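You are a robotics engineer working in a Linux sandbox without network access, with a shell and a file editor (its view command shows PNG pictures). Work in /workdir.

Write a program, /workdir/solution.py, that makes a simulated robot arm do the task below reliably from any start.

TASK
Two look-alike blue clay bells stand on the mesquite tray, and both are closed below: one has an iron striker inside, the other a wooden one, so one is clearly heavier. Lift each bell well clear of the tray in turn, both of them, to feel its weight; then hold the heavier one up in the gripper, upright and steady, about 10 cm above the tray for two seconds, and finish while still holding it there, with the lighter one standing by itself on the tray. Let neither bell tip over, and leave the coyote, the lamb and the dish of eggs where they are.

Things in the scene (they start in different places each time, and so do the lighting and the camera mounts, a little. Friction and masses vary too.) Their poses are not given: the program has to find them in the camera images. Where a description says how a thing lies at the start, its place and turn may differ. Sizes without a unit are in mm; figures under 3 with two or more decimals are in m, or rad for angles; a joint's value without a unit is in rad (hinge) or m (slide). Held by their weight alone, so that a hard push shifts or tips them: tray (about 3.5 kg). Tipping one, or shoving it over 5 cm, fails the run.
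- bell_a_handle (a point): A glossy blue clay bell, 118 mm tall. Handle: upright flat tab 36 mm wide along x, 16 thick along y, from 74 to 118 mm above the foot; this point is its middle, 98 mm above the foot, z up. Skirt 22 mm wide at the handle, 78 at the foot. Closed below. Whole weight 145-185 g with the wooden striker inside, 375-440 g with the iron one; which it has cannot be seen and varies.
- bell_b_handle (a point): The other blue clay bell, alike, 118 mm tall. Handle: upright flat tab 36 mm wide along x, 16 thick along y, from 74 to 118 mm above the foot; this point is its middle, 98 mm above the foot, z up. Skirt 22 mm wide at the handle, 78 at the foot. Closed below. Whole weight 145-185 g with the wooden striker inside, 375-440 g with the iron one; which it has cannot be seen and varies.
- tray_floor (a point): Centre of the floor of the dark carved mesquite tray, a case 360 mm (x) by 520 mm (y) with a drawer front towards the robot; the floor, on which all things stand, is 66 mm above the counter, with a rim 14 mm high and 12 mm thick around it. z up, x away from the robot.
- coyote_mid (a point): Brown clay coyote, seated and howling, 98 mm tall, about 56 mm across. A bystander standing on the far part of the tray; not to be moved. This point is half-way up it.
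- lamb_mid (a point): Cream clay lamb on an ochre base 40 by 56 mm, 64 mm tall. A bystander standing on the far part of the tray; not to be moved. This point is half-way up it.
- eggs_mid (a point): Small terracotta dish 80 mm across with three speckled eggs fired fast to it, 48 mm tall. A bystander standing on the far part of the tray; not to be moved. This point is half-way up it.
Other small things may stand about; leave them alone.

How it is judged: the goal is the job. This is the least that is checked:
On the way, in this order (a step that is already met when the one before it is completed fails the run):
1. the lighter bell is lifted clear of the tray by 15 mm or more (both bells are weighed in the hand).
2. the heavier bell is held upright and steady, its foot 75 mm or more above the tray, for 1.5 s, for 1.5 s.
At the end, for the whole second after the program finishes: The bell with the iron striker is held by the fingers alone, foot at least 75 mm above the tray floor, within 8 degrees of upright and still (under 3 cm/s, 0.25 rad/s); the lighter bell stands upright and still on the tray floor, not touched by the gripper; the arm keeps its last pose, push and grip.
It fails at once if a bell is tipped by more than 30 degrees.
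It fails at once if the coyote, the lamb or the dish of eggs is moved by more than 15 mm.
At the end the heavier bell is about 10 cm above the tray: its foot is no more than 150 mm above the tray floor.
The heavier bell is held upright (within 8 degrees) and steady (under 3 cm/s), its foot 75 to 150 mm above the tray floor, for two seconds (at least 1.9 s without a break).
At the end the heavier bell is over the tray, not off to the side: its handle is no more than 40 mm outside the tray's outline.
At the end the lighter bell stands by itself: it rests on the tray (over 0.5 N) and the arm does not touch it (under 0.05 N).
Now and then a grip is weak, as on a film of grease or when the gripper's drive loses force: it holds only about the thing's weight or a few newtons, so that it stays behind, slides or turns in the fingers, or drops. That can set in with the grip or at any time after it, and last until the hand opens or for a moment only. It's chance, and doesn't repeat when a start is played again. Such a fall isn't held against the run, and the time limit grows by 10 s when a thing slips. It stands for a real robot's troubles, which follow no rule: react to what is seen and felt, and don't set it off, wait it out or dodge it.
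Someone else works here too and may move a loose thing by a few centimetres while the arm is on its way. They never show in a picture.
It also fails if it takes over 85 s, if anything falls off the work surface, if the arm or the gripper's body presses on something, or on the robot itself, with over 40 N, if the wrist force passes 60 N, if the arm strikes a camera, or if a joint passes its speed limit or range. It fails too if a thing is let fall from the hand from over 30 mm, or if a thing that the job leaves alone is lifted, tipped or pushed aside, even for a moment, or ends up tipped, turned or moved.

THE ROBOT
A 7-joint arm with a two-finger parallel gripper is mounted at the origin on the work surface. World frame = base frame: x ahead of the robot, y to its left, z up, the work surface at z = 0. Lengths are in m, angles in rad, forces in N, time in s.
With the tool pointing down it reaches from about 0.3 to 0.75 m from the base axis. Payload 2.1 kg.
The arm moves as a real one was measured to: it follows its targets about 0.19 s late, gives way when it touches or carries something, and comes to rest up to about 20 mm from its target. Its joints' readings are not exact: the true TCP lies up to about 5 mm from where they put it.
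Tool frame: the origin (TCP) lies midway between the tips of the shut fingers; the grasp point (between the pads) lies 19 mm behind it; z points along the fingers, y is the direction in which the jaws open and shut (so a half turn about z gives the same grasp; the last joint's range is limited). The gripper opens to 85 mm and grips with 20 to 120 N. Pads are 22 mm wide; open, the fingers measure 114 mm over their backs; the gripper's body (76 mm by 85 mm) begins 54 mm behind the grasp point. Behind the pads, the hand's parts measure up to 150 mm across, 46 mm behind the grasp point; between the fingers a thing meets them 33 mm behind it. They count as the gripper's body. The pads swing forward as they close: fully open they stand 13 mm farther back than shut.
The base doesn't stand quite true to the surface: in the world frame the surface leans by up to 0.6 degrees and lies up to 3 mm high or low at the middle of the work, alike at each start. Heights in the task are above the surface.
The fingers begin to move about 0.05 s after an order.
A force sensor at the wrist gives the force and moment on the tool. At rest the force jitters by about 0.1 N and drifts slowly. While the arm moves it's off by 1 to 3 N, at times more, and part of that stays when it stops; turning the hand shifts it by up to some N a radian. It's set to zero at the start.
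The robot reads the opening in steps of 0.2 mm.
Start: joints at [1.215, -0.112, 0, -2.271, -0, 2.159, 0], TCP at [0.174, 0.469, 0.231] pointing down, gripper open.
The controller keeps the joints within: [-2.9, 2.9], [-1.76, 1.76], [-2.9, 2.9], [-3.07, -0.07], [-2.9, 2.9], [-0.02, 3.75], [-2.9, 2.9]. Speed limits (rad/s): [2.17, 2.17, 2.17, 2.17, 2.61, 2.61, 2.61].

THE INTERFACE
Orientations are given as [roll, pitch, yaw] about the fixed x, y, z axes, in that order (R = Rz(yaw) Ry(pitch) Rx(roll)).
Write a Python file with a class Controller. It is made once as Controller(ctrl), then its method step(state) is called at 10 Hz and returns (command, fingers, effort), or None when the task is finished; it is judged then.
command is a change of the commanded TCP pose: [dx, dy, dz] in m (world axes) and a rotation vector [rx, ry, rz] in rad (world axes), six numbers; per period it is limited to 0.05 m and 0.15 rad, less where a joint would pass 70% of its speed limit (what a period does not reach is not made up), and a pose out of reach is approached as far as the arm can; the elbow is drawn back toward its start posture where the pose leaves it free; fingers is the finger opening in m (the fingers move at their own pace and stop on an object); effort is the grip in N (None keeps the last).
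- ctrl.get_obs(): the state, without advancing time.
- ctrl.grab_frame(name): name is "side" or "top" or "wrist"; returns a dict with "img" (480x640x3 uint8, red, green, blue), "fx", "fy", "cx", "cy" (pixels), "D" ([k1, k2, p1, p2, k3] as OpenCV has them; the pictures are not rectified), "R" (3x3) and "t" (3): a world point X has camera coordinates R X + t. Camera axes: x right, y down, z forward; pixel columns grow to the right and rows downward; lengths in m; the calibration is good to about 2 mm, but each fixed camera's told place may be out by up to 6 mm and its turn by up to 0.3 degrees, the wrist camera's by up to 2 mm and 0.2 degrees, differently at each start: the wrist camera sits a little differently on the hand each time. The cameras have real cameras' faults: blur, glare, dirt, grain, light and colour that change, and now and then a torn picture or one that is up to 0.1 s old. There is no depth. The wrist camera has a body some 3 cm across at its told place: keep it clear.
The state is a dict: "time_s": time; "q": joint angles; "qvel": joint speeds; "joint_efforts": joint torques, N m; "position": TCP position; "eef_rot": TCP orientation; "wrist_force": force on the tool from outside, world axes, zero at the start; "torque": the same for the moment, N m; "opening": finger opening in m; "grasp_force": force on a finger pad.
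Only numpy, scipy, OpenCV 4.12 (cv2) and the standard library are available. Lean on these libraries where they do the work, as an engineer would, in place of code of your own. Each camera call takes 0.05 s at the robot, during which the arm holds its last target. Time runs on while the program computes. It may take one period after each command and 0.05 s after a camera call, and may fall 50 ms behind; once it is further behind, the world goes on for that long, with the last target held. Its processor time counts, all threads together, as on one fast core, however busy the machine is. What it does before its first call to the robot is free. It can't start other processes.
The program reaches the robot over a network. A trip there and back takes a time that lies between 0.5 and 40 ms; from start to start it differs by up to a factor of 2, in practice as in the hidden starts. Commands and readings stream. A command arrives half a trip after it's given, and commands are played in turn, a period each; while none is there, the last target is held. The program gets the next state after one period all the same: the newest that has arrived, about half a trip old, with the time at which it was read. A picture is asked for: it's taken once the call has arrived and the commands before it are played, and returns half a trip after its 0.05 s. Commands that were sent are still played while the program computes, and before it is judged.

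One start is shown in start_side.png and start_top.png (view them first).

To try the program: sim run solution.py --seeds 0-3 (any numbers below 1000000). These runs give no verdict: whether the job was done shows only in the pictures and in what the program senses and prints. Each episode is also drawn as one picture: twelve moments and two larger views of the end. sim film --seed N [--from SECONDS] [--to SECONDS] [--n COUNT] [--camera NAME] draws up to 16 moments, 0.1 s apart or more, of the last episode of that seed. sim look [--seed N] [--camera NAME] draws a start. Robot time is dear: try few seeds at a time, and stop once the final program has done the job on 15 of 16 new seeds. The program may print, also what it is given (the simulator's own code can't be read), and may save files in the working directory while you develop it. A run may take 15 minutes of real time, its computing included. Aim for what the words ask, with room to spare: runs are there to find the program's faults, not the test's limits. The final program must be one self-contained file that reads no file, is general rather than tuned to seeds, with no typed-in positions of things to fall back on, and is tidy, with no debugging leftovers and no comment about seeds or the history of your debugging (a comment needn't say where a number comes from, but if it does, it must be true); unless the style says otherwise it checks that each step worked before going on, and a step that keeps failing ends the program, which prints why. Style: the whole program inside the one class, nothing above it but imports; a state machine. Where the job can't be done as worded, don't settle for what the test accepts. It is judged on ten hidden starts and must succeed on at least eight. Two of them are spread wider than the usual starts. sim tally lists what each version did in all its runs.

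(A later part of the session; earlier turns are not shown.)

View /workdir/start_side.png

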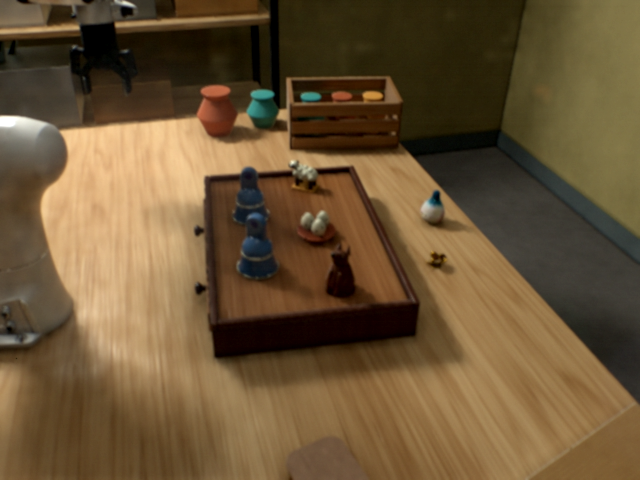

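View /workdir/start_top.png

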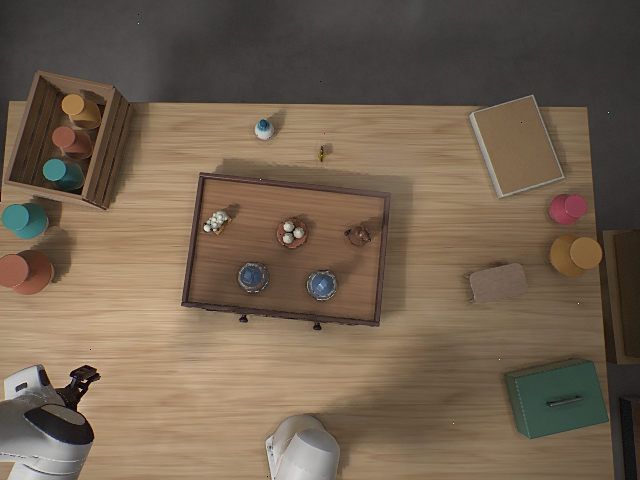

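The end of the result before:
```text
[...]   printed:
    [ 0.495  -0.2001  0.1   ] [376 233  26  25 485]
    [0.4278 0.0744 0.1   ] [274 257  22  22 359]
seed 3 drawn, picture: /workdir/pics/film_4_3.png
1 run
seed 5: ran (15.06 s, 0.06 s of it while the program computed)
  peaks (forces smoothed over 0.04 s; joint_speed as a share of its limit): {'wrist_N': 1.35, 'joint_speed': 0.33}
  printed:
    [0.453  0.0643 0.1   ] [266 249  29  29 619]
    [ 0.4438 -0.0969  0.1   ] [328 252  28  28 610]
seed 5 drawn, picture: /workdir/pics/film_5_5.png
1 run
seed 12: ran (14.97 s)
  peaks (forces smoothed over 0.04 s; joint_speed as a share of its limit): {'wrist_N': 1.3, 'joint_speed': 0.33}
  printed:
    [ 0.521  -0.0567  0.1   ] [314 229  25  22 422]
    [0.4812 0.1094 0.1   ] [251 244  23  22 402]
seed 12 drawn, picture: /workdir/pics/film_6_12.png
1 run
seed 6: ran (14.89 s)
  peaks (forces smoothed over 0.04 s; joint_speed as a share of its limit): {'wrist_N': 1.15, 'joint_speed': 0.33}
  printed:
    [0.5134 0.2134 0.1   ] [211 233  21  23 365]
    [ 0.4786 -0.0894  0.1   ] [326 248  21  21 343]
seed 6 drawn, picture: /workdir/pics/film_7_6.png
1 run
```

```bash
cd /workdir; cat > v3.py <<'E'
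import pickle,sys,cv2,numpy as np
rows=[]
for s in [0,3,5,12,6]:
    fr,log=pickle.load(open(f'dat/a{s}.pkl','rb'))
    w=[f['img'][...,::-1] for f in fr if f['name']=='wrist'][2::2]
    rows.append(np.hstack([cv2.resize((255*(x[160:400,200:440]/255.)**.4).astype(np.uint8),None,fx=1.35,fy=1.35) for x in w]))
cv2.imwrite('m.png',np.vstack(rows))
E
python3 v3.py
```

View /workdir/m.png

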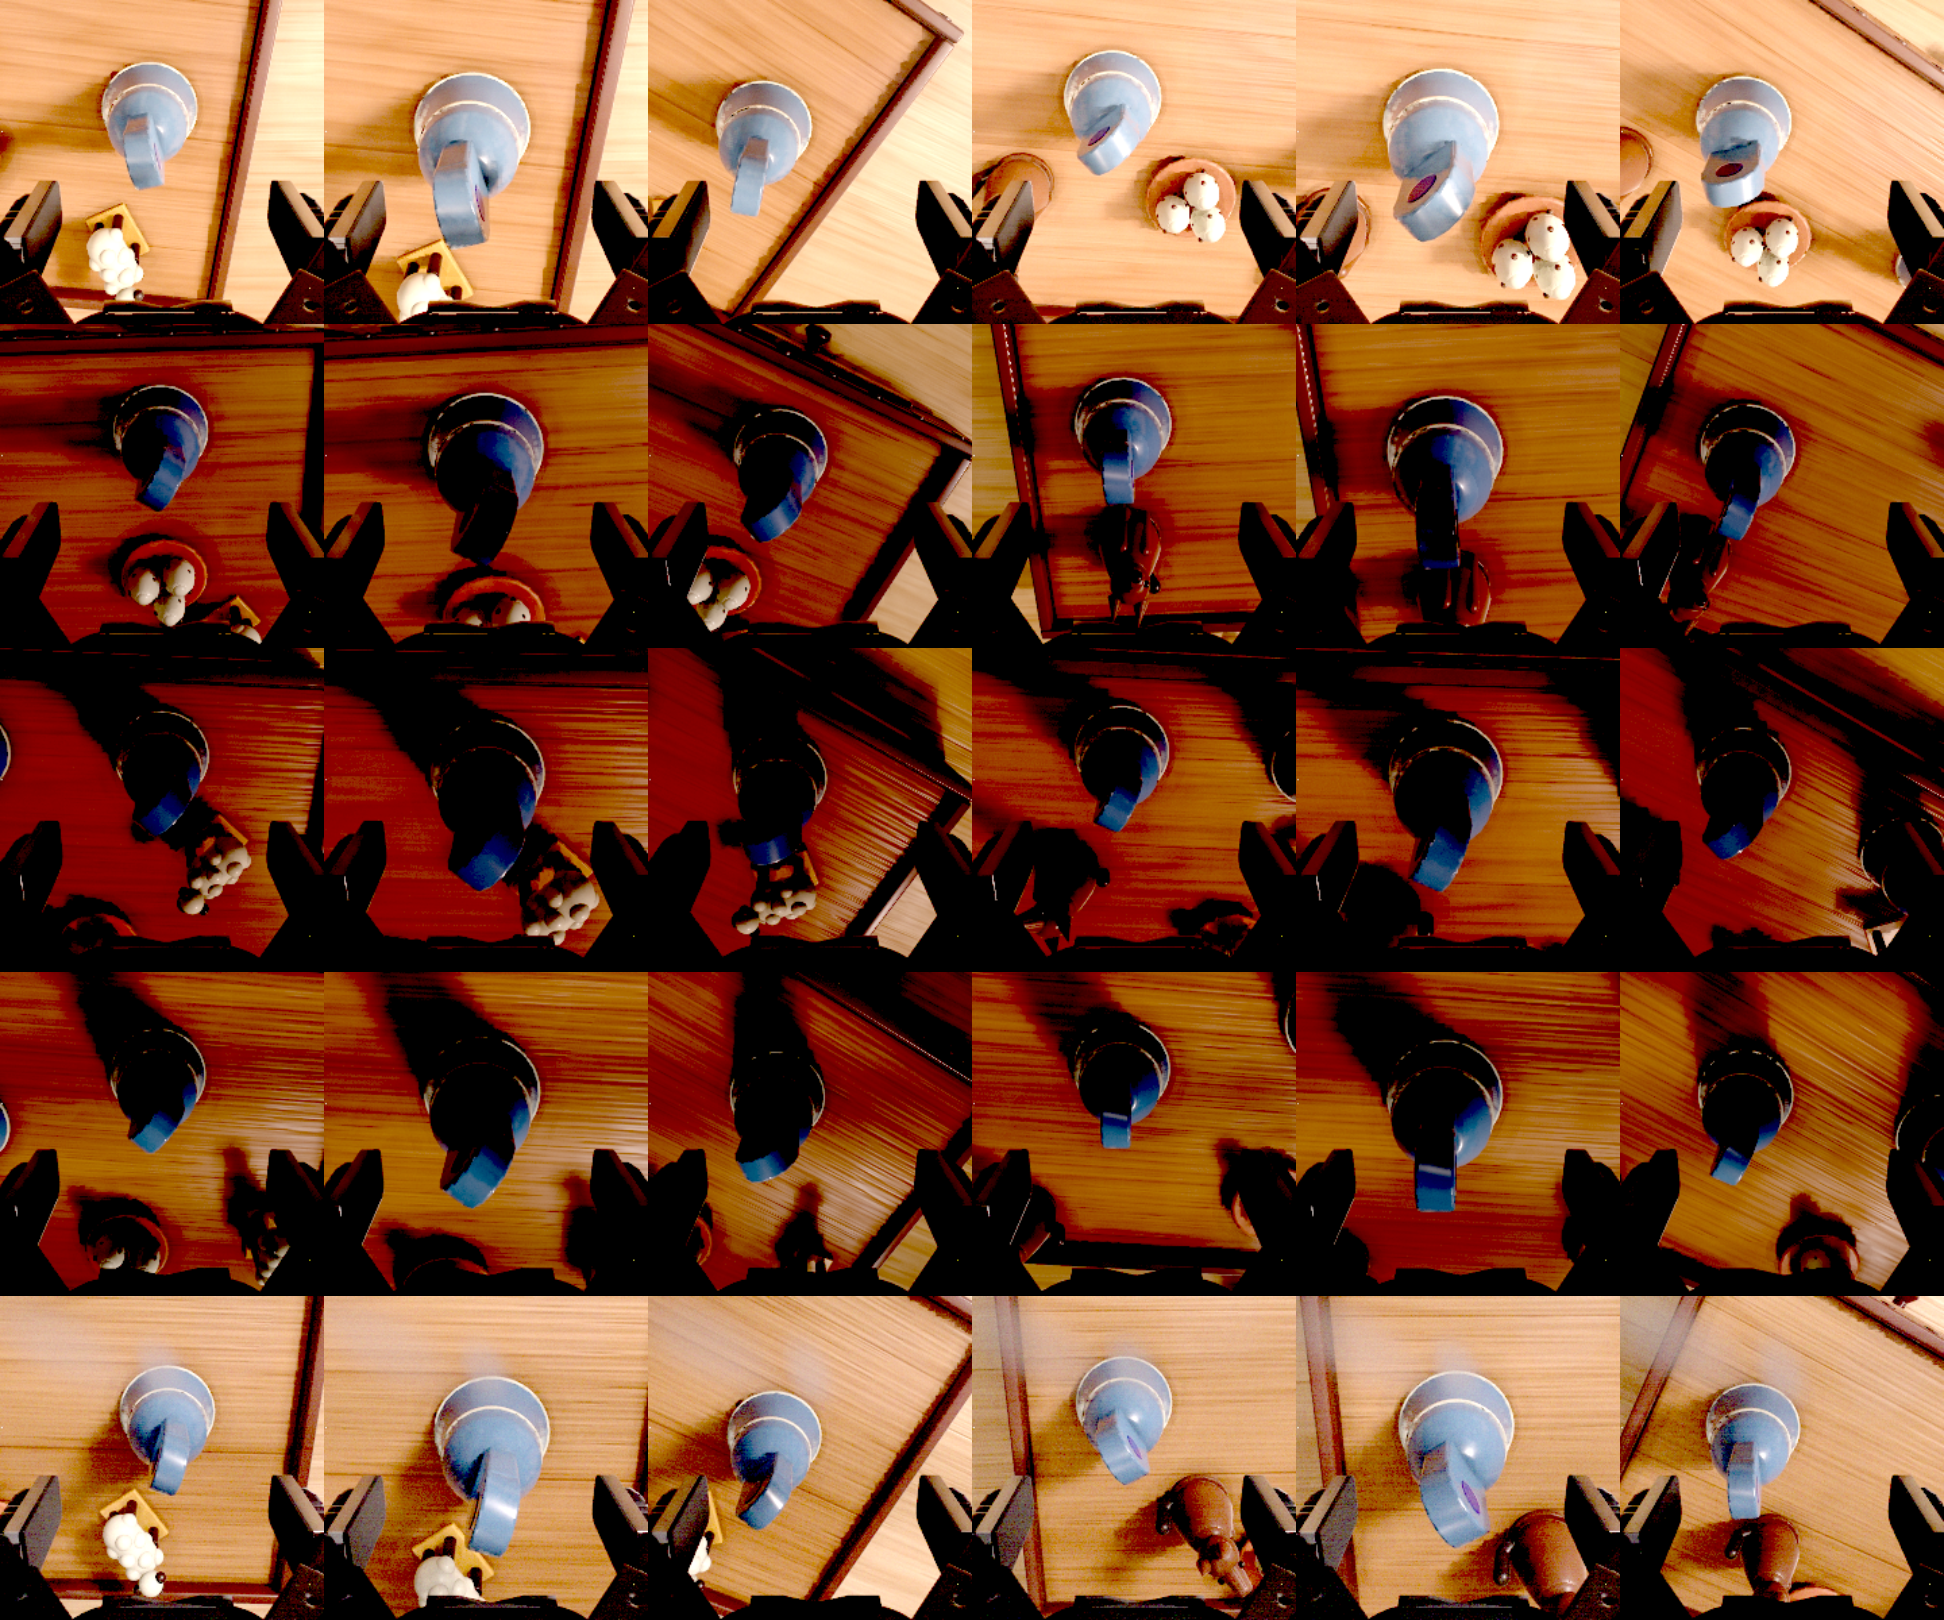

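```bash
cd /workdir; cat > v4.py <<'E'
import pickle,sys,cv2,numpy as np
fr,log=pickle.load(open(f'dat/a0.pkl','rb'))
w=[f for f in fr if f['name']=='wrist'][2::2]
Z=lambda im,x,y,r=80,s=5: cv2.resize((255*(im[y-r:y+r,x-r:x+r,::-1]/255.)**.6).astype(np.uint8),(700,700),interpolation=cv2.INTER_CUBIC)
sd=[f for f in fr if f['name']=='side']
cv2.imwrite('m.png',np.vstack([np.hstack([Z(w[4]['img'],305,275),Z(w[1]['img'],310,275)]),np.hstack([Z(w[2]['img'],110,300,100),Z(sd[0]['img'],300,235,70)])]))
cv2.imwrite('m1.png',np.hstack([w[0]['img'][...,::-1],w[5]['img'][...,::-1]]))
E
python3 v4.py
```

View /workdir/m.png

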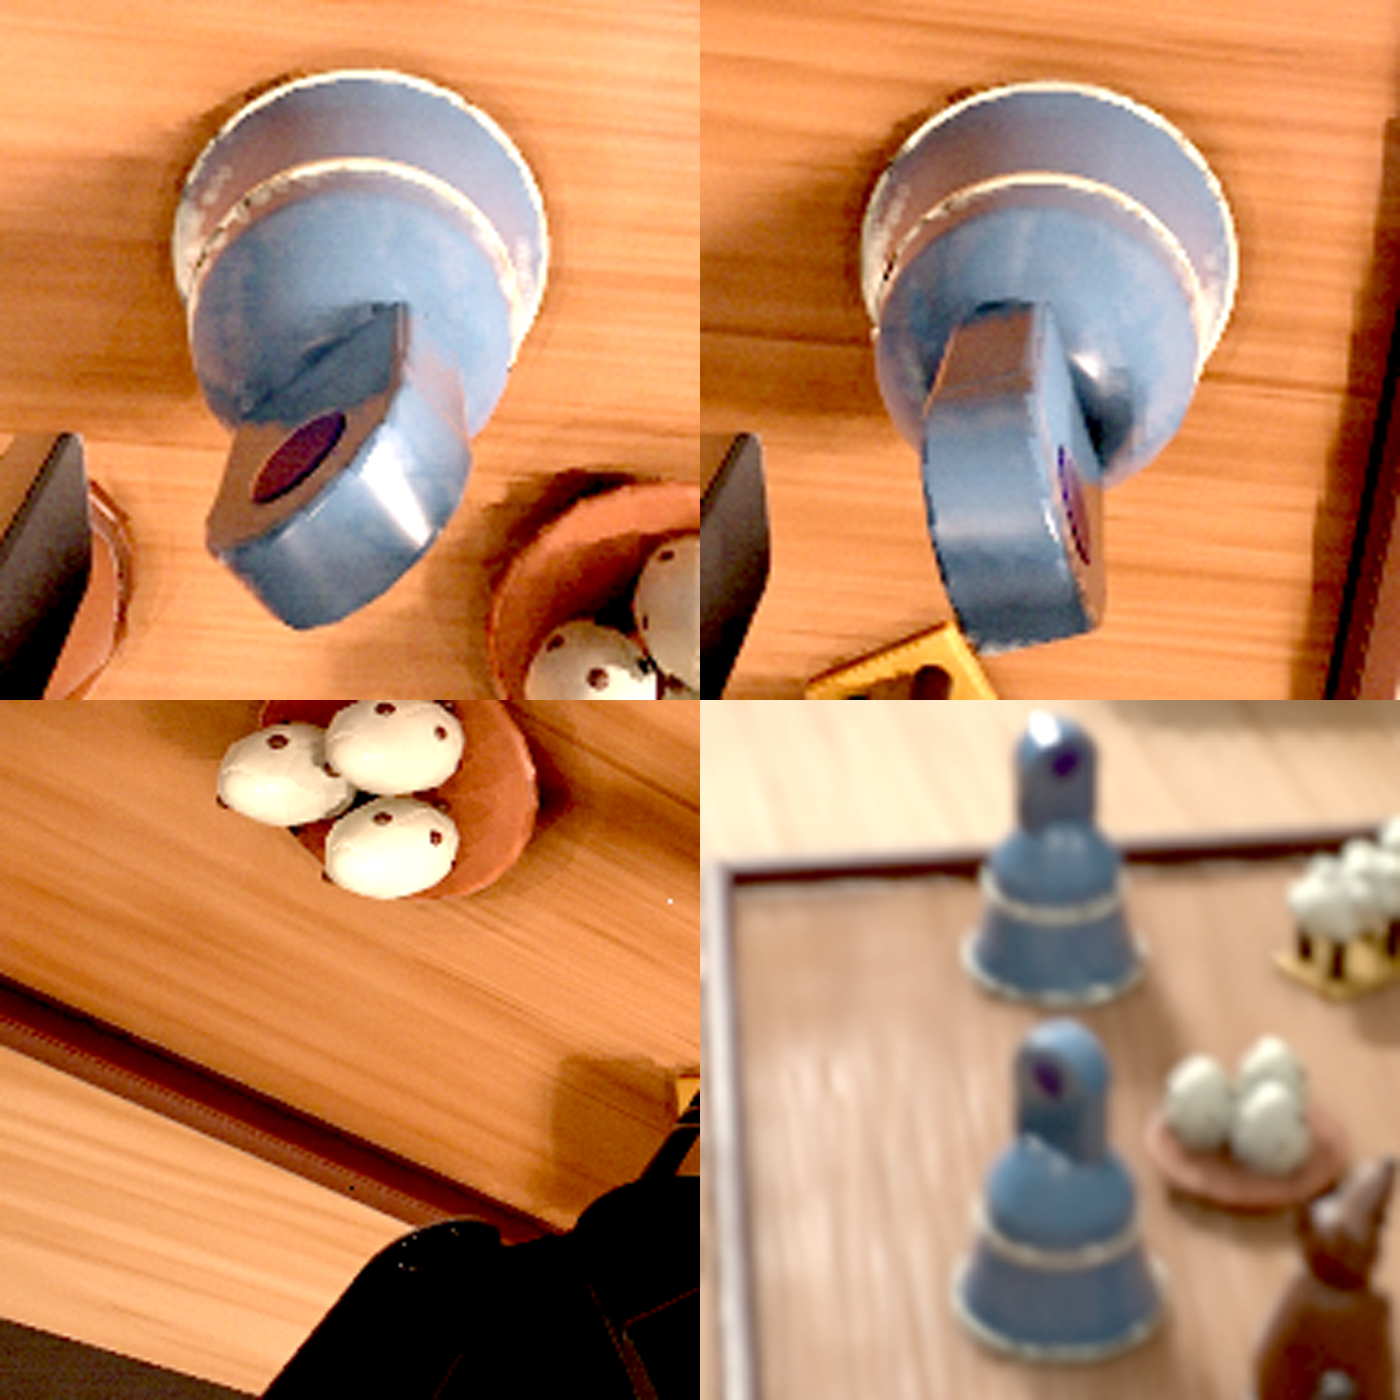

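```bash
cd /workdir; cat > vis.py <<'E'
import cv2, numpy as np
from scipy.optimize import minimize
from scipy.spatial.transform import Rotation
class V:
    FLOOR=0.066
    SKIRT=np.array([(0,39),(4,39),(42,30.5),(54,27.5),(64,22),(74,11)])/1000
    RINGS=np.array([(3,38.5),(42,30.5)])/1000
    TAB=np.array([(72,18),(100,18),(107,16.6),(113,12.6),(116.6,7),(118,0)])/1000
    def __init__(s): s.build()
    def build(s):
        a=np.linspace(0,2*np.pi,36,endpoint=False)
        circ=lambda z,r: np.c_[r*np.cos(a),r*np.sin(a),np.full(a.size,z)]
        s.skirt=np.vstack([circ(*p) for p in s.SKIRT]); s.rings=np.vstack([circ(*p) for p in s.RINGS])
        e=np.vstack([s.TAB,s.TAB[-2::-1]*[1,-1]])
        s.tab=np.array([[(x,y,z) for z,x in e] for y in(-.008,.008)])
    @staticmethod
    def project(f,P):
        c=P@f['R'].T+f['t']; return c[...,:2]/c[...,2:]*[f['fx'],f['fy']]+[f['cx'],f['cy']]
    @staticmethod
    def back(f,px,z):
        o=-f['R'].T@f['t']; d=np.r_[(px-[f['cx'],f['cy']])/[f['fx'],f['fy']],1]@f['R']; return o+d*(z-o[2])/d[2]
    @staticmethod
    def cues(f):
        im=cv2.LUT(f['img'],((np.arange(256)/255)**.45).astype(np.float32))
        im=cv2.GaussianBlur(im,(0,0),.8); r,g,b=cv2.split(im)
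        def edges(x,s):
            gx,gy=cv2.Sobel(x,cv2.CV_32F,1,0,scale=1/8),cv2.Sobel(x,cv2.CV_32F,0,1,scale=1/8)
            n=np.sqrt(gx*gx+gy*gy+s*s); return gx/n,gy/n
        wx,wy=edges(r-b,.03); bx,by=edges(b,.02)
        ridge=cv2.morphologyEx(g,cv2.MORPH_TOPHAT,np.ones((5,5),np.uint8)); ridge=ridge/(ridge+.06)
        ridge-=cv2.GaussianBlur(ridge,(0,0),4)
        f['cues']=cv2.merge([wx,wy,bx*bx-by*by,2*bx*by,ridge])
    @staticmethod
    def along(poly,step=2.5):
        d=np.diff(poly,axis=0); L=np.hypot(*d.T)+1e-9; c=np.r_[0,np.cumsum(L)]
        n=max(int(c[-1]/step),8); u=(np.arange(n)+.5)*c[-1]/n; i=np.searchsorted(c,u)-1
        t=d[i]/L[i,None]; return poly[i]+t*(u-c[i])[:,None], t[:,::-1]*[1,-1]
    @staticmethod
    def outside(p,poly):
        d=np.diff(poly,axis=0); n=d[:,::-1]*[1,-1]
        return (p@n.T>(n*poly[:-1]).sum(1)).any(1)
    def template(s,f,pose):
        R=Rotation.from_euler('z',pose[3]).as_matrix(); p=pose[:3]
        def hull(x):
            h=cv2.convexHull(x.reshape(-1,2).astype(np.float32))[:,0].astype(float); return np.vstack([h,h[:1]])
        tab=s.project(f,s.tab@R.T+p); th=hull(tab); sh=hull(s.project(f,s.skirt+p))
        P=[];W=[]
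        def add(px,ch,w):
            a=np.zeros((len(px),5)); a[:,ch]=w; P.append(px); W.append(a)
        q,n=s.along(sh); k=s.outside(q,th); add(q[k],slice(0,2),n[k])
        q,n=s.along(th); k=s.outside(q,sh); add(q[k],slice(0,2),n[k])
        for face in tab:
            q,n=s.along(face[1:-1]); add(q,slice(2,4),.5*np.c_[n[:,0]**2-n[:,1]**2,2*n[:,0]*n[:,1]])
        eye=-f['R'].T@f['t']-p; v=eye-s.rings; nr=s.rings*[1,1,0]; nr=nr/np.linalg.norm(nr,axis=1)[:,None]+[0,0,.25]
        q=s.project(f,s.rings+p); k=((nr*v).sum(1)>0)&s.outside(q,th); add(q[k],4,1.5)
        P=np.vstack(P);W=np.vstack(W); return P,W/(len(P))
    @staticmethod
    def match(cues,P,W,sh):
        m=(sh[:,None]+P).astype(np.float32)
        return sum(np.einsum('spc,pc->s',cv2.remap(c,m,None,cv2.INTER_LINEAR).reshape(len(sh),len(P),-1),w) for c,w in zip(cues,(W[:,:4],W[:,4:])))
    def prep(s,f):
        s.cues(f); c=f['cues']; c=[np.ascontiguousarray(c[...,:4]),np.ascontiguousarray(c[...,4])]
        f['fine']=[cv2.GaussianBlur(x,(0,0),.7) for x in c]; f['coarse']=[cv2.GaussianBlur(x,(0,0),1.8) for x in c]
    def score(s,f,pose): return s.match(f['fine'],*s.template(f,pose),np.zeros((1,2)))[0]
    def search(s,f,pose,reach):
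        pose=pose.copy()
        for span,step,yaws in((reach,3,4),(9,2,12)):
            g=np.arange(-span,span+1,step); sh=np.stack(np.meshgrid(g,g),-1).reshape(-1,2)
            best=[]
            for y in np.arange(yaws)*np.pi/yaws:
                sc=s.match(f['coarse'],*s.template(f,np.r_[pose[:3],y]),sh); best.append((sc.max(),y,sc.argmax()))
            _,y,i=max(best); mid=pose[:3]+[0,0,.04]
            pose=np.r_[s.back(f,s.project(f,mid)+sh[i],mid[2])-[0,0,.04],y]
        return pose
    def refine(s,fs,pose):
        D=np.diag([.002,.002,.004,.15])
        r=minimize(lambda u:-np.mean([s.score(f,pose+u@D) for f in fs]),np.zeros(4),method='Nelder-Mead',options=dict(initial_simplex=np.vstack([np.zeros(4),np.eye(4)]),xatol=.05,fatol=.002,maxfev=160))
        return pose+r.x@D,-r.fun
    def survey(s,f):
        cell=.003; xs,ys=np.arange(.25,.80,cell),np.arange(-.42,.42,cell)
        G=np.stack(np.meshgrid(xs,ys,[s.FLOOR+.02],indexing='ij'),-1)[:,:,0]
        im=cv2.remap(f['img'],s.project(f,G).astype(np.float32),None,cv2.INTER_LINEAR).astype(np.float32)
        im=cv2.GaussianBlur(im,(0,0),1); blue=(im[...,2]-im[...,0])/(im[...,2]+im[...,0]+10)
        r=np.hypot(*np.mgrid[-18:19,-18:19])*cell; disc=(r<.034)*1.; ring=((r>.042)&(r<.054))*1.
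        resp=cv2.filter2D(blue,-1,disc/disc.sum()-ring/ring.sum()); out=[]
        for _ in range(4):
            i=np.unravel_index(resp.argmax(),resp.shape); out.append((np.r_[G[i][:2],s.FLOOR,0],resp[i])); resp[np.linalg.norm(G-G[i],axis=2)<.07]=-1
        return out
def draw(v,f,pose,size=324,r=90):
    P,W=v.template(f,pose); c=v.project(f,pose[:3]+[0,0,.06]); k=size/(2*r)
    M=np.array([[k,0,size/2-k*c[0]],[0,k,size/2-k*c[1]]])
    im=cv2.warpAffine((255*(f['img'][...,::-1]/255.)**.45).astype(np.uint8),M,(size,size),flags=cv2.INTER_CUBIC)
    for p,w in zip(P,W): cv2.circle(im,tuple(np.round((M@np.r_[p,1])*16).astype(int)),14,(0,255,0) if w[:2].any() else (0,255,255) if w[4] else (255,0,255),-1,cv2.LINE_AA,4)
    return im
E
cat > t1.py <<'E'
from vis import *
import pickle,time
np.set_printoptions(precision=4,suppress=True)
v=V(); rows=[]; keep=[]
for s in [0,3,5,12,6,1]:
    fr,log=pickle.load(open(f'dat/a{s}.pkl','rb'))
    B=v.survey(fr[0]); print(s,[(b[:2],round(float(x),2)) for b,x in B])
    B=sorted([b for b,x in B[:2]],key=lambda b:-b[1]); row=[]
    for i,f in enumerate([f for f in fr if f['name']=='wrist'][2::2]):
        t=time.process_time(); v.prep(f); t1=time.process_time(); p=v.search(f,B[i//3],60); t2=time.process_time(); p,sc=v.refine([f],p); t3=time.process_time()
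        print('  ',(p-B[i//3])[:3]*1000,round(np.degrees((p[3]+np.pi/2)%np.pi-np.pi/2),1),round(sc,3),np.round([t1-t,t2-t1,t3-t2],2)); row.append(draw(v,f,p)); keep.append((s,i,f,p))
    rows.append(np.hstack(row))
cv2.imwrite('m.png',np.vstack(rows)); pickle.dump(keep,open('dat/keep.pkl','wb'))
E
python3 t1.py
```

View /workdir/m.png

```text
0 [(array([ 0.49 , -0.111]), 0.35), (array([0.541, 0.123]), 0.23), (array([0.679, 0.093]), 0.1), (array([ 0.583, -0.039]), 0.09)]
   [ 7.5325 -6.08   -1.2803] 14.9 0.622 [0.04 0.08 0.02]
   [ 6.24   -4.9759  0.8719] 5.9 0.613 [0.02 0.08 0.02]
   [ 7.3374 -3.8612  0.3578] 17.2 0.637 [0.02 0.07 0.03]
   [ 2.6527 -7.5061 -0.9518] -50.2 0.641 [0.02 0.07 0.04]
   [ 2.6601 -5.9692 -1.0499] -52.2 0.616 [0.02 0.08 0.04]
   [ 3.2843 -5.5066 -1.6219] -53.5 0.651 [0.02 0.06 0.02]
3 [(array([ 0.496, -0.204]), 0.36), (array([0.427, 0.072]), 0.31), (array([0.643, 0.141]), 0.12), (array([0.571, 0.081]), 0.09)]
   [ 8.4163  0.0021 -5.1136] -27.6 0.584 [0.02 0.06 0.02]
   [ 7.4426  1.0259 -4.1679] -27.4 0.548 [0.03 0.08 0.03]
   [10.0468  2.2346 -5.8291] -29.1 0.549 [0.03 0.06 0.03]
   [ 6.3613 -3.9369 -4.3377] 3.9 0.58 [0.02 0.07 0.03]
   [ 6.384  -2.6859 -2.7688] 2.2 0.528 [0.03 0.08 0.02]
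   [ 7.1348 -1.6862 -3.5956] 8.5 0.559 [0.02 0.07 0.03]
5 [(array([ 0.445, -0.099]), 0.35), (array([0.454, 0.066]), 0.32), (array([0.553, 0.114]), 0.09), (array([0.652, 0.009]), 0.08)]
   [ 0.9957 -2.8872  3.1899] -38.9 0.345 [0.04 0.06 0.02]
   [ 3.8855 -2.1418 -1.1588] -39.2 0.38 [0.02 0.08 0.02]
   [ 11.2304  -0.8365 -10.2178] -42.5 0.378 [0.02 0.07 0.04]
   [ 8.2175 -6.2179 -7.8809] -24.3 0.564 [0.02 0.07 0.03]
   [ 7.3797 -4.794  -5.4784] -25.0 0.552 [0.02 0.08 0.03]
   [ 9.7561 -4.5885 -9.0013] -26.7 0.492 [0.02 0.07 0.04]
12 [(array([ 0.52, -0.06]), 0.37), (array([0.478, 0.108]), 0.36), (array([0.652, 0.075]), 0.13), (array([0.64 , 0.204]), 0.11)]
   [ 8.8778 -4.892  -6.922 ] -38.1 0.471 [0.03 0.06 0.03]
   [ 7.9327 -3.9249 -5.1263] -37.8 0.489 [0.02 0.08 0.03]
   [11.0913 -2.4678 -8.3171] -39.5 0.441 [0.02 0.06 0.03]
   [ 6.5869 -6.9419 -3.9761] -0.7 0.499 [0.02 0.06 0.03]
   [ 7.3177 -5.6326 -4.1068] 0.3 0.54 [0.02 0.09 0.03]
   [ 8.8449 -4.6583 -4.9964] 1.3 0.494 [0.02 0.07 0.03]
6 [(array([0.514, 0.207]), 0.37), (array([ 0.478, -0.09 ]), 0.37), (array([0.637, 0.186]), 0.14), (array([0.634, 0.054]), 0.13)]
   [14.1119  5.8515 -0.8183] -10.9 0.607 [0.04 0.06 0.02]
   [13.0128  6.4249  0.9027] -16.2 0.612 [0.02 0.09 0.03]
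   [15.0461  7.372  -0.2908] -15.4 0.651 [0.02 0.07 0.02]
   [ 9.4319 -1.6388 -2.1388] 30.3 0.593 [0.02 0.07 0.02]
   [ 9.038   0.202  -1.3728] 28.9 0.607 [0.02 0.07 0.02]
   [ 9.7211 -0.1826 -1.2901] 26.7 0.595 [0.02 0.06 0.02]
1 [(array([0.43 , 0.243]), 0.33), (array([ 0.481, -0.036]), 0.32), (array([0.601, 0.348]), 0.1), (array([0.538, 0.249]), 0.1)]
   [16.1118 -7.4131 -9.6516] -1.5 0.337 [0.04 0.05 0.03]
   [10.3219 -6.5289 -3.5299] -0.2 0.367 [0.02 0.06 0.02]
   [ 6.7297 -6.7085  0.3244] -0.1 0.32 [0.02 0.06 0.02]
   [  8.1403 -15.2358   8.6717] 7.6 0.332 [0.02 0.05 0.03]
   [ 17.7299 -14.9754  -8.74  ] 10.0 0.381 [0.02 0.05 0.03]
   [ 15.5784 -13.0053  -2.7338] 24.6 0.371 [0.02 0.06 0.02]
```

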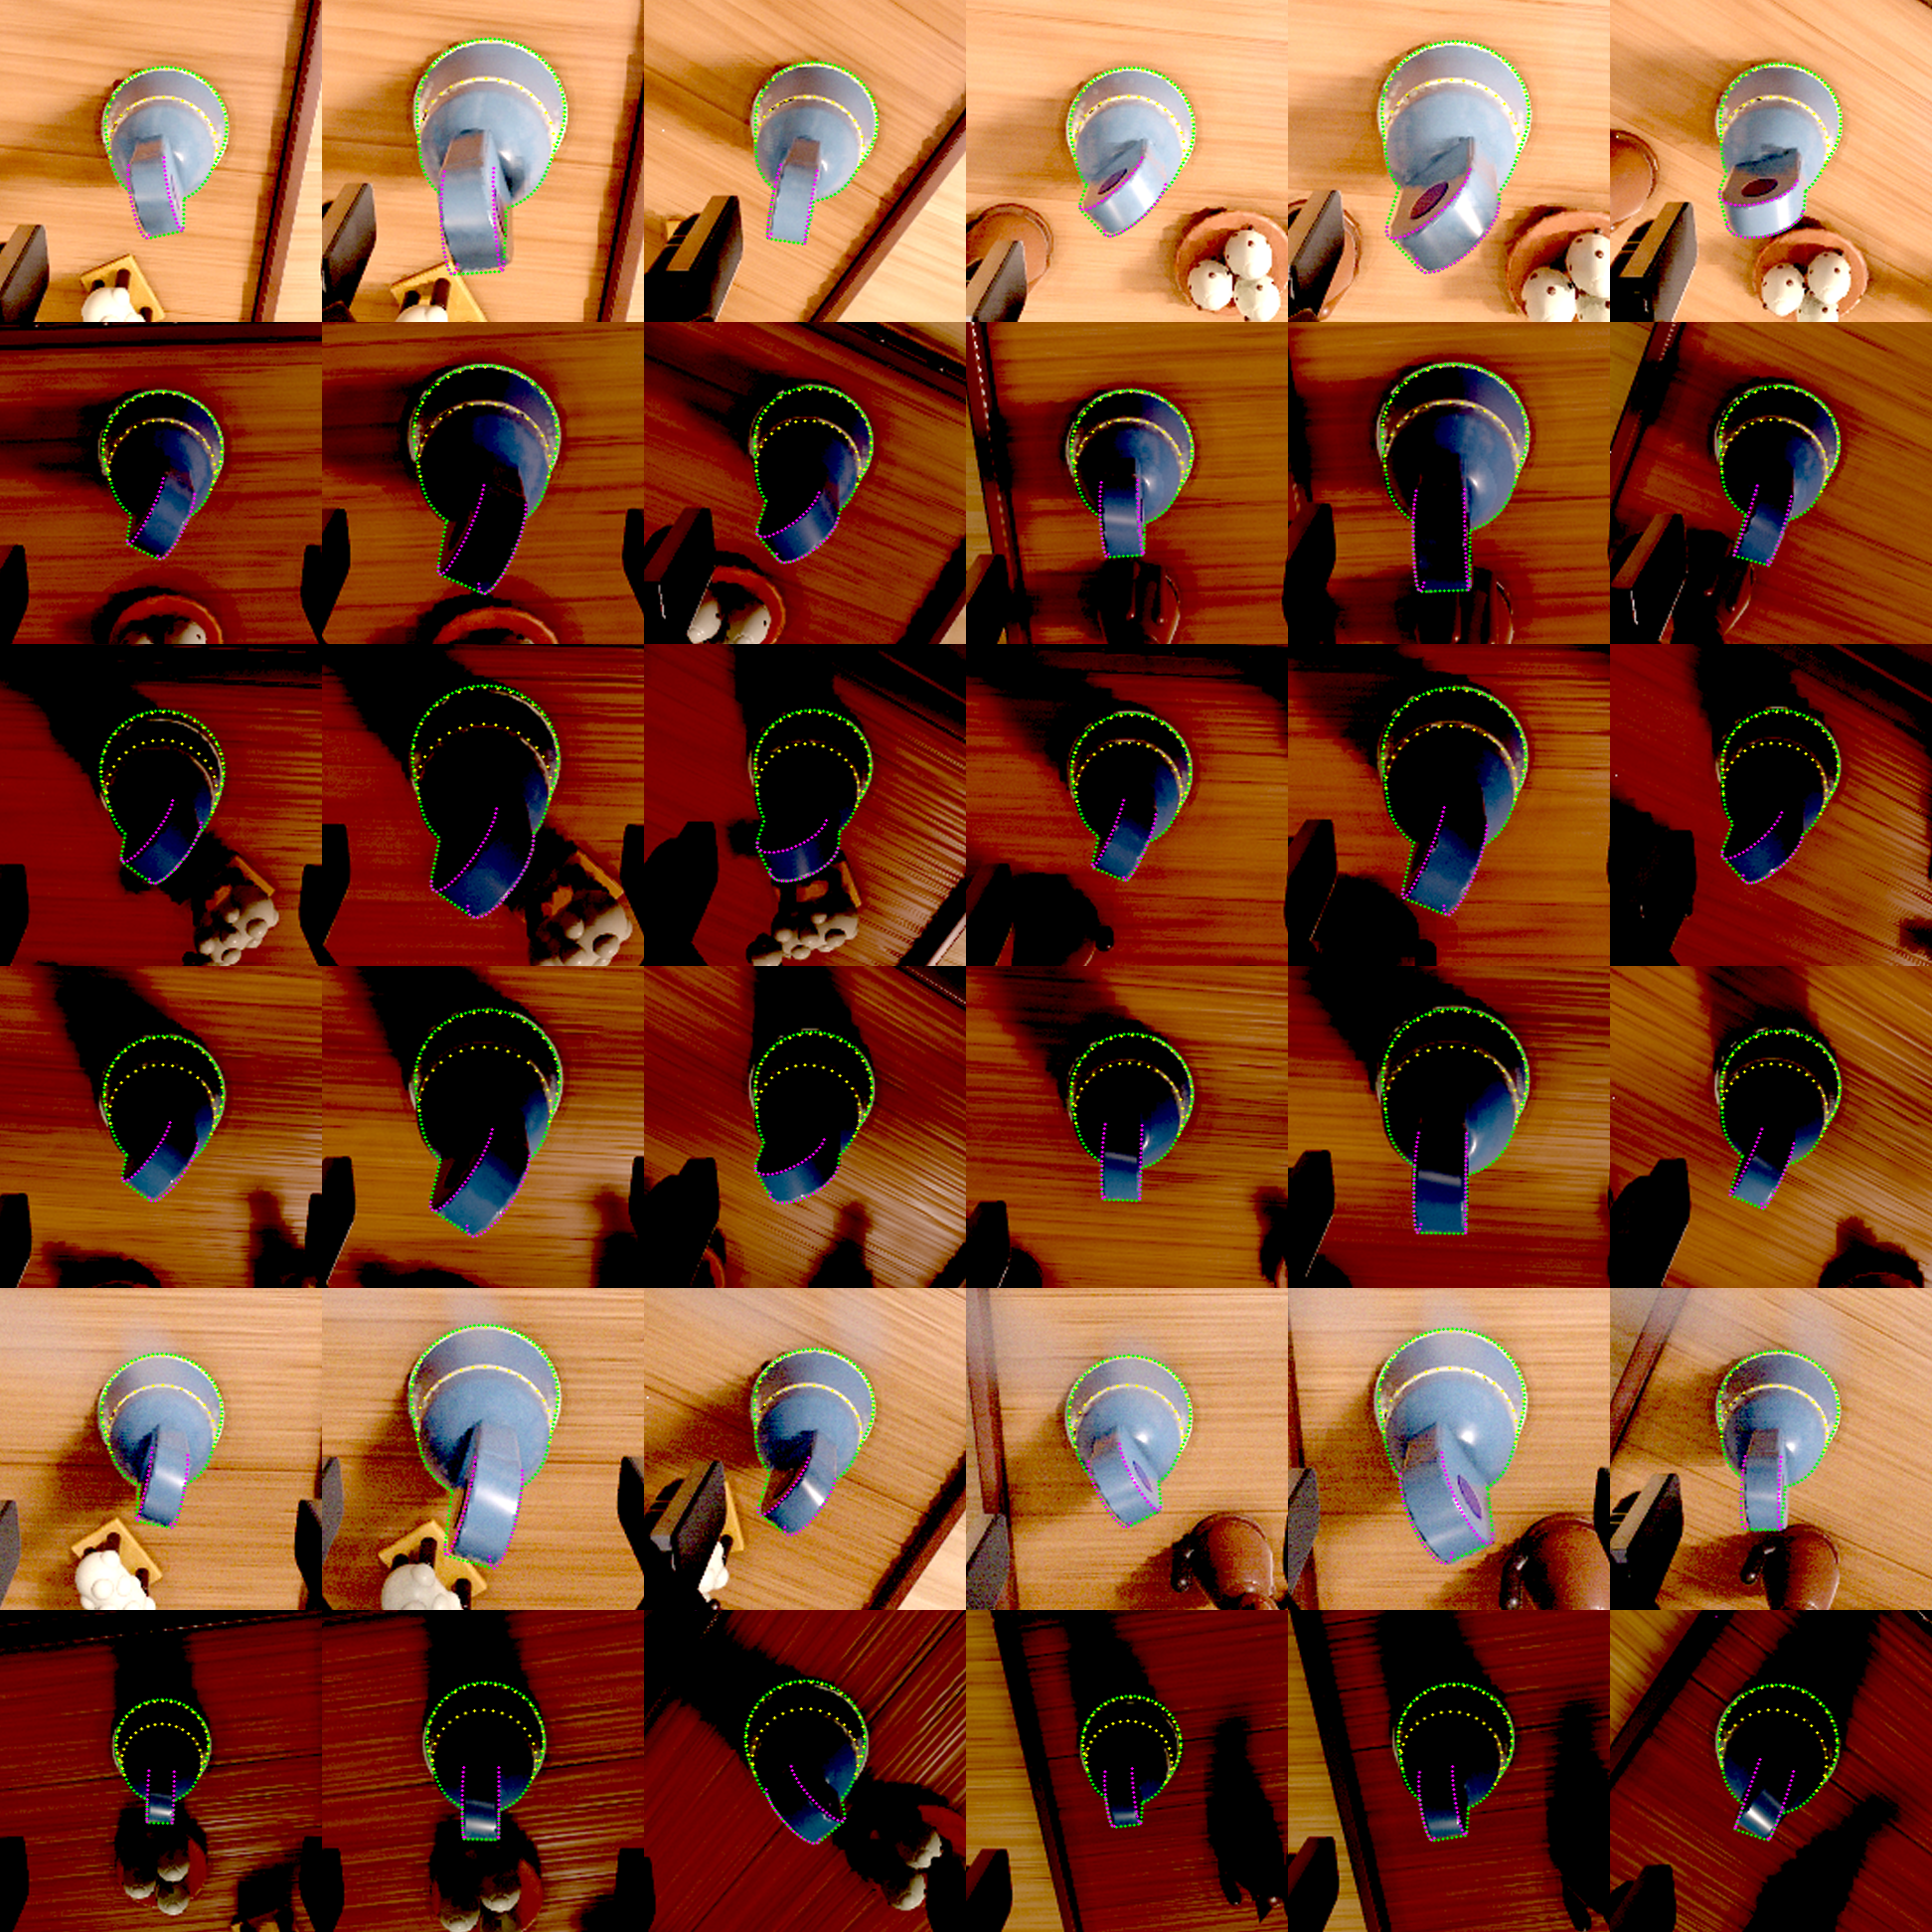

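```bash
cd /workdir; cat > t2.py <<'E'
from vis import *
import pickle
np.set_printoptions(precision=2,suppress=True,linewidth=160)
v=V(); K=[list(k) for k in pickle.load(open('dat/keep.pkl','rb')) if k[0] in (0,6,3,12)]
def setp(x):
    v.SKIRT=np.array([(x[0],x[1]),(42,x[2]),(54,x[3]),(64,x[4]),(74,11)])/1000
    v.RINGS=np.array([(x[5],x[6]),(x[7],x[8])])/1000
    v.TAB=np.array([(72,x[9]),(100,x[10]),(107,x[11]),(113,x[12]),(116.6,x[13]),(118,0)])/1000; v.build()
x=np.array([4,39,30.5,27.5,22,3,38.5,42,30.5,18,18,16.6,12.6,7.])
for it in range(5):
    def c(x): setp(x); return -np.mean([v.score(k[2],k[3]) for k in K])
    for j in list(range(len(x)))*2:
        ds=np.arange(-1.5,1.6,.25); x[j]+=ds[np.argmin([c(x+d*np.eye(len(x))[j]) for d in ds])]
    print(x,c(x))
    for k in K: k[3],_=v.refine([k[2]],k[3])
for k in K: print(k[0],k[1],k[3][:3]*1000,np.degrees((k[3][3]+np.pi/2)%np.pi-np.pi/2).round(1))
E
python3 t2.py
cat > t3.py <<'E'
import pickle,numpy as np
np.set_printoptions(precision=2,suppress=True,linewidth=160)
fr,log=pickle.load(open('dat/a0.pkl','rb'))
for st,cp in log[1:75]: print(round(st['time_s'],2),cp*1000,(st['position']-cp)*1000,st['wrist_force'],st['torque']*100)
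E
python3 t3.py
```

```text
[ 7.   39.75 29.75 28.   22.    2.75 38.75 42.   30.5  17.5  18.   16.1  11.35  5.75] -0.6006679054271071
[ 8.5  39.75 26.75 28.   22.    3.5  39.   42.   30.5  17.5  18.   16.1  11.35  4.75] -0.6080065334824453
[ 8.5  39.75 23.75 28.   22.    3.5  39.   42.   30.5  17.5  18.   16.1  11.35  4.5 ] -0.6091817198717597
[ 8.5  39.75 20.75 28.   22.    3.5  39.   42.   30.5  17.5  18.   16.1  11.35  4.5 ] -0.6093698393799437
[ 8.5  39.75 17.75 28.   22.    3.5  39.   42.   30.5  17.5  18.   16.1  11.35  4.5 ] -0.6094351698179399
0 0 [549.11 116.86  63.39] 15.2
0 1 [547.94 118.25  65.06] 13.0
0 2 [549.26 119.38  64.43] 16.3
0 3 [ 493.14 -118.55   64.43] -50.7
0 4 [ 493.06 -116.89   64.67] -52.7
0 5 [ 493.37 -116.43   64.81] -53.8
3 0 [435.43  72.06  60.42] -28.3
3 1 [434.23  73.21  62.24] -28.1
3 2 [435.78  73.76  62.25] -30.2
3 3 [ 502.52 -207.85   61.51] 3.8
3 4 [ 502.39 -206.63   63.83] 2.3
3 5 [ 502.65 -205.89   62.68] 9.0
12 0 [486.54 102.82  59.84] -38.1
12 1 [485.27 103.95  62.18] -38.1
12 2 [487.04 104.47  61.79] -38.2
12 3 [526.75 -67.    60.95] -2.0
12 4 [526.51 -65.73  63.01] 0.7
12 5 [526.82 -65.9   65.21] 0.9
6 0 [528.57 212.69  64.42] -8.4
6 1 [527.47 213.69  66.12] -16.3
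6 2 [528.8  214.29  66.19] -16.0
6 3 [487.62 -91.68  63.73] 30.4
6 4 [487.22 -89.78  64.86] 30.1
6 5 [487.83 -89.86  64.31] 29.0
0.42 [173.27 466.28 228.66] [-0.    0.   -1.12] [-0.07 -0.04  0.04] [ 0.2  -0.23  0.29]
0.53 [173.27 466.28 234.78] [ 0.01  0.   -7.24] [-0.03 -0.05 -0.02] [-0.   -0.39  0.66]
0.62 [173.27 466.28 246.8 ] [  0.04   0.08 -19.16] [-0.23 -0.2  -0.46] [-3.47  0.5   0.1 ]
0.72 [173.27 466.28 262.53] [  0.3    0.84 -32.25] [-0.34 -0.33 -1.22] [-0.86 -0.74  0.25]
0.82 [173.27 466.28 278.27] [  0.56   1.52 -39.23] [-0.51 -0.12 -0.86] [-1.11 -0.09  0.28]
0.93 [173.27 466.28 290.29] [  0.88   2.32 -36.83] [-0.08 -0.1  -1.02] [ 0.89 -0.23  0.41]
1.02 [173.27 466.28 296.41] [  1.06   2.86 -26.59] [1.01 0.63 0.38] [-0.64 -0.58  0.57]
1.12 [173.27 466.28 297.53] [  1.06   2.86 -14.16] [-0.14  0.38  0.89] [-0.91 -0.11  1.19]
1.23 [173.69 465.89 297.44] [ 0.53  2.95 -6.34] [ 0.17 -0.06  0.94] [-2.26  1.23  0.62]
1.32 [176.41 463.4  296.87] [-2.32  5.04 -3.72] [-0.25 -0.04  0.57] [-1.58  1.25  0.56]
1.43 [183.02 457.34 295.47] [-8.73 10.5  -2.47] [-0.47  0.47 -0.52] [0.96 4.81 0.09]
1.52 [194.5  446.83 293.04] [-17.45  19.46  -0.28] [-1.31  0.59  0.46] [ 1.96 11.85  1.58]
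1.62 [211.22 431.51 289.51] [-26.56  30.46   1.89] [-0.94  1.45  0.88] [ 9.97 11.44  1.25]
1.73 [233.05 411.51 284.89] [-35.41  40.73   3.4 ] [-0.66  1.68 -0.17] [12.81  9.71  0.7 ]
1.82 [259.48 387.29 279.3 ] [-43.24  48.94   5.02] [-0.85  1.31  0.2 ] [13.44  8.77 -0.44]
1.93 [289.64 359.66 272.92] [-49.27  54.66   7.14] [ 0.41  1.2  -0.  ] [10.12  5.95 -0.24]
2.02 [322.43 329.62 265.99] [-53.31  58.79   9.25] [ 0.45  0.91 -0.46] [8.73 1.7  0.19]
2.12 [356.57 298.34 258.77] [-55.77  60.61  10.76] [-0.82  0.74  0.31] [5.49 0.24 0.95]
2.23 [390.71 267.06 251.55] [-57.08  59.86  11.62] [-0.07  0.08  0.19] [ 5.51 -6.   -0.28]
2.33 [423.5  237.02 244.61] [-58.13  56.22  12.88] [0.72 0.87 0.43] [-3.94 -3.04 -0.6 ]
2.42 [453.66 209.39 238.23] [-58.22  50.81  13.67] [ 0.94 -0.25 -0.51] [-5.04 -6.45 -0.69]
2.52 [480.08 185.18 232.64] [-57.11  42.92  12.25] [-0.49 -1.27 -0.2 ] [-11.69  -0.81  -1.48]
2.62 [501.92 165.17 228.03] [-53.11  33.54  10.47] [ 1.02 -1.57 -0.3 ] [-12.83  -0.9   -1.31]
2.73 [518.64 149.86 224.49] [-46.62  24.38   8.65] [ 1.55 -0.61 -1.33] [-14.02  -0.66  -1.59]
2.83 [530.11 139.34 222.06] [-38.51  16.4    6.51] [ 0.86 -0.77  0.08] [-11.01  -0.5   -2.89]
2.92 [536.73 133.28 220.66] [-29.5    9.09   3.9 ] [ 2.02 -1.36 -0.29] [-9.71 -2.1  -0.81]
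3.02 [539.44 130.79 220.09] [-20.77   2.76   1.18] [ 1.03 -1.67  0.65] [-6.63 -1.73 -1.97]
3.12 [539.87 130.4  220.  ] [-13.55  -2.12  -1.11] [ 1.07 -0.91 -0.49] [-6.61 -0.48 -0.64]
3.23 [539.87 130.4  220.  ] [-9.38 -4.04 -2.41] [ 0.82 -1.21  0.08] [-3.36  1.11 -0.76]
3.33 [539.87 130.4  220.  ] [-7.71 -3.57 -2.77] [ 0.76 -0.74 -0.11] [ 0.81  4.9  -0.02]
3.42 [539.87 130.4  220.  ] [-7.3  -2.33 -2.58] [ 0.29 -0.46 -0.01] [ 1.54  7.1  -0.33]
3.52 [539.87 130.4  220.  ] [-7.16 -1.48 -2.32] [ 0.4  -0.23 -0.13] [3.52 6.56 0.23]
3.62 [539.87 130.4  220.  ] [-7.07 -1.22 -2.24] [ 0.22 -0.32 -0.14] [ 3.    7.04 -0.06]
3.73 [539.87 130.4  220.  ] [-7.03 -1.27 -2.27] [ 0.04 -0.43 -0.1 ] [ 0.93  7.11 -0.58]
4.03 [539.87 130.4  219.12] [-6.94 -1.57 -1.49] [ 0.12 -0.37  0.03] [1.03 6.66 0.63]
4.13 [539.87 130.4  214.31] [-7.   -1.4   3.27] [ 0.4 -0.7  0.2] [ 0.93  6.01 -0.23]
4.23 [539.87 130.4  204.86] [-7.16 -1.24 11.89] [ 0.32 -0.65  0.41] [ 1.58  9.64 -0.41]
4.33 [539.87 130.4  192.5 ] [-6.22 -1.25 21.11] [ 0.09 -0.44  0.68] [ 1.27  6.09 -0.28]
4.43 [539.87 130.4  180.14] [-4.68 -1.09 26.08] [ 0.28 -0.25  0.76] [ 3.13  3.51 -0.02]
4.53 [539.87 130.4  170.69] [-4.01 -0.99 23.88] [ 0.84  0.13 -0.12] [ 2.77  4.89 -0.63]
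4.63 [539.87 130.4  165.88] [-4.   -1.02 15.81] [ 0.83 -0.24 -0.55] [ 4.05  6.   -0.26]
4.73 [539.87 130.4  165.  ] [-4.13 -1.14  6.08] [ 0.75 -0.73 -0.41] [2.98 5.79 0.44]
4.83 [539.87 130.4  165.  ] [-4.02 -1.28 -0.03] [ 0.5  -0.5  -0.84] [ 3.54  4.96 -0.66]
4.93 [539.87 130.4  165.  ] [-3.69 -1.19 -1.79] [ 0.62 -0.19 -0.4 ] [3.77 4.98 0.29]
5.03 [539.87 130.4  165.  ] [-3.39 -1.09 -1.79] [ 0.4  -0.47 -0.07] [ 3.14  6.92 -0.54]
5.13 [539.87 130.4  165.  ] [-3.26 -1.04 -1.85] [ 0.28 -0.57 -0.12] [ 3.16  5.83 -0.26]
5.23 [539.87 130.4  165.  ] [-3.25 -0.92 -1.93] [ 0.42 -0.63  0.13] [ 1.56  4.82 -1.09]
5.33 [539.87 130.4  165.  ] [-3.25 -0.77 -2.01] [ 0.38 -0.54  0.02] [3.66 5.25 0.29]
5.65 [539.53 130.4  165.47] [-2.93 -0.62 -2.62] [ 0.32 -0.51  0.14] [0.82 5.11 0.31]
5.75 [537.55 130.4  168.19] [-1.04 -0.38 -5.38] [ 0.56 -0.71  0.04] [ 0.96  4.71 -1.07]
5.85 [533.35 130.4  173.97] [  2.98   0.47 -11.19] [ 0.56 -0.65 -0.28] [ 0.64  5.28 -2.85]
5.95 [527.17 130.4  182.46] [  9.1    2.06 -18.58] [ 1.12 -0.6  -0.31] [-0.73  4.61 -2.15]
6.05 [519.87 130.4  192.5 ] [ 16.39   4.12 -24.54] [ 0.9  -0.33 -0.35] [ 2.33  1.   -1.71]
6.15 [512.57 130.4  202.54] [ 20.85   5.76 -27.48] [ 0.64 -0.06 -0.06] [ 1.21  1.6  -0.83]
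6.25 [506.39 130.4  211.03] [ 21.56   6.97 -26.13] [-0.02 -0.49  0.06] [ 0.15  3.6  -0.48]
6.35 [502.19 130.4  216.81] [ 19.26   7.78 -20.88] [ 0.05 -0.44  0.73] [-2.58  6.65  1.07]
6.45 [500.21 130.4  219.53] [ 15.     8.08 -13.57] [0.1  0.11 0.28] [-3.16  8.17  1.17]
6.55 [499.87 130.4  220.  ] [10.31  8.04 -6.91] [-0.63 -0.69  0.42] [-3.15 10.13  0.57]
6.65 [499.87 130.4  220.  ] [ 7.07  7.81 -3.35] [ 0.38 -0.26  0.36] [-5.13  9.4   0.13]
6.75 [499.87 130.4  220.  ] [ 5.34  7.48 -2.73] [ 0.27 -0.1   0.37] [-5.57  8.19 -0.22]
6.85 [499.87 130.4  220.  ] [ 4.37  7.18 -3.58] [ 0.47 -0.17  0.16] [-5.16  7.74  0.01]
6.95 [499.87 130.4  220.  ] [ 3.78  6.98 -4.2 ] [ 0.16 -0.02  0.19] [-4.88  6.03 -0.1 ]
7.05 [499.87 130.4  220.  ] [ 3.59  6.88 -4.42] [ 0.32 -0.21  0.02] [-5.52  5.65  0.03]
7.15 [499.87 130.4  220.  ] [ 3.58  6.87 -4.43] [ 0.23 -0.06 -0.06] [-4.66  6.08 -1.12]
7.47 [499.86 130.13 220.  ] [ 3.61  7.07 -4.43] [ 0.33 -0.21 -0.  ] [-4.89  5.71 -0.45]
7.57 [499.77 128.37 220.  ] [ 3.74  8.77 -4.38] [0.39 0.02 0.04] [-3.09  5.79 -0.29]
7.67 [499.55 124.07 220.  ] [ 4.04 12.48 -4.46] [ 0.3   0.31 -0.29] [-1.63  5.19 -0.77]
7.77 [499.18 116.61 220.  ] [ 4.62 17.8  -4.82] [0.36 0.52 0.04] [-0.21  4.66 -0.34]
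7.87 [498.65 105.76 220.  ] [ 5.4  24.15 -5.35] [0.6  0.49 0.36] [1.94 4.45 0.37]
7.97 [497.94  91.58 220.  ] [ 6.18 30.69 -5.8 ] [0.3  0.47 0.13] [1.24 5.6  0.11]
8.07 [497.09  74.41 220.  ] [ 6.95 36.77 -5.97] [-0.01  1.13 -0.03] [3.47 4.54 0.27]
8.17 [496.12  54.83 220.  ] [ 7.71 41.36 -5.89] [-0.38  0.37  0.27] [2.1  4.53 0.17]
8.27 [495.07  33.53 220.  ] [ 8.31 44.14 -5.68] [ 0.78  0.31 -0.17] [0.29 4.   0.07]
8.37 [493.97  11.36 220.  ] [ 8.63 45.3  -5.38] [ 0.03 -0.97 -0.21] [-2.06  4.49 -0.79]
```

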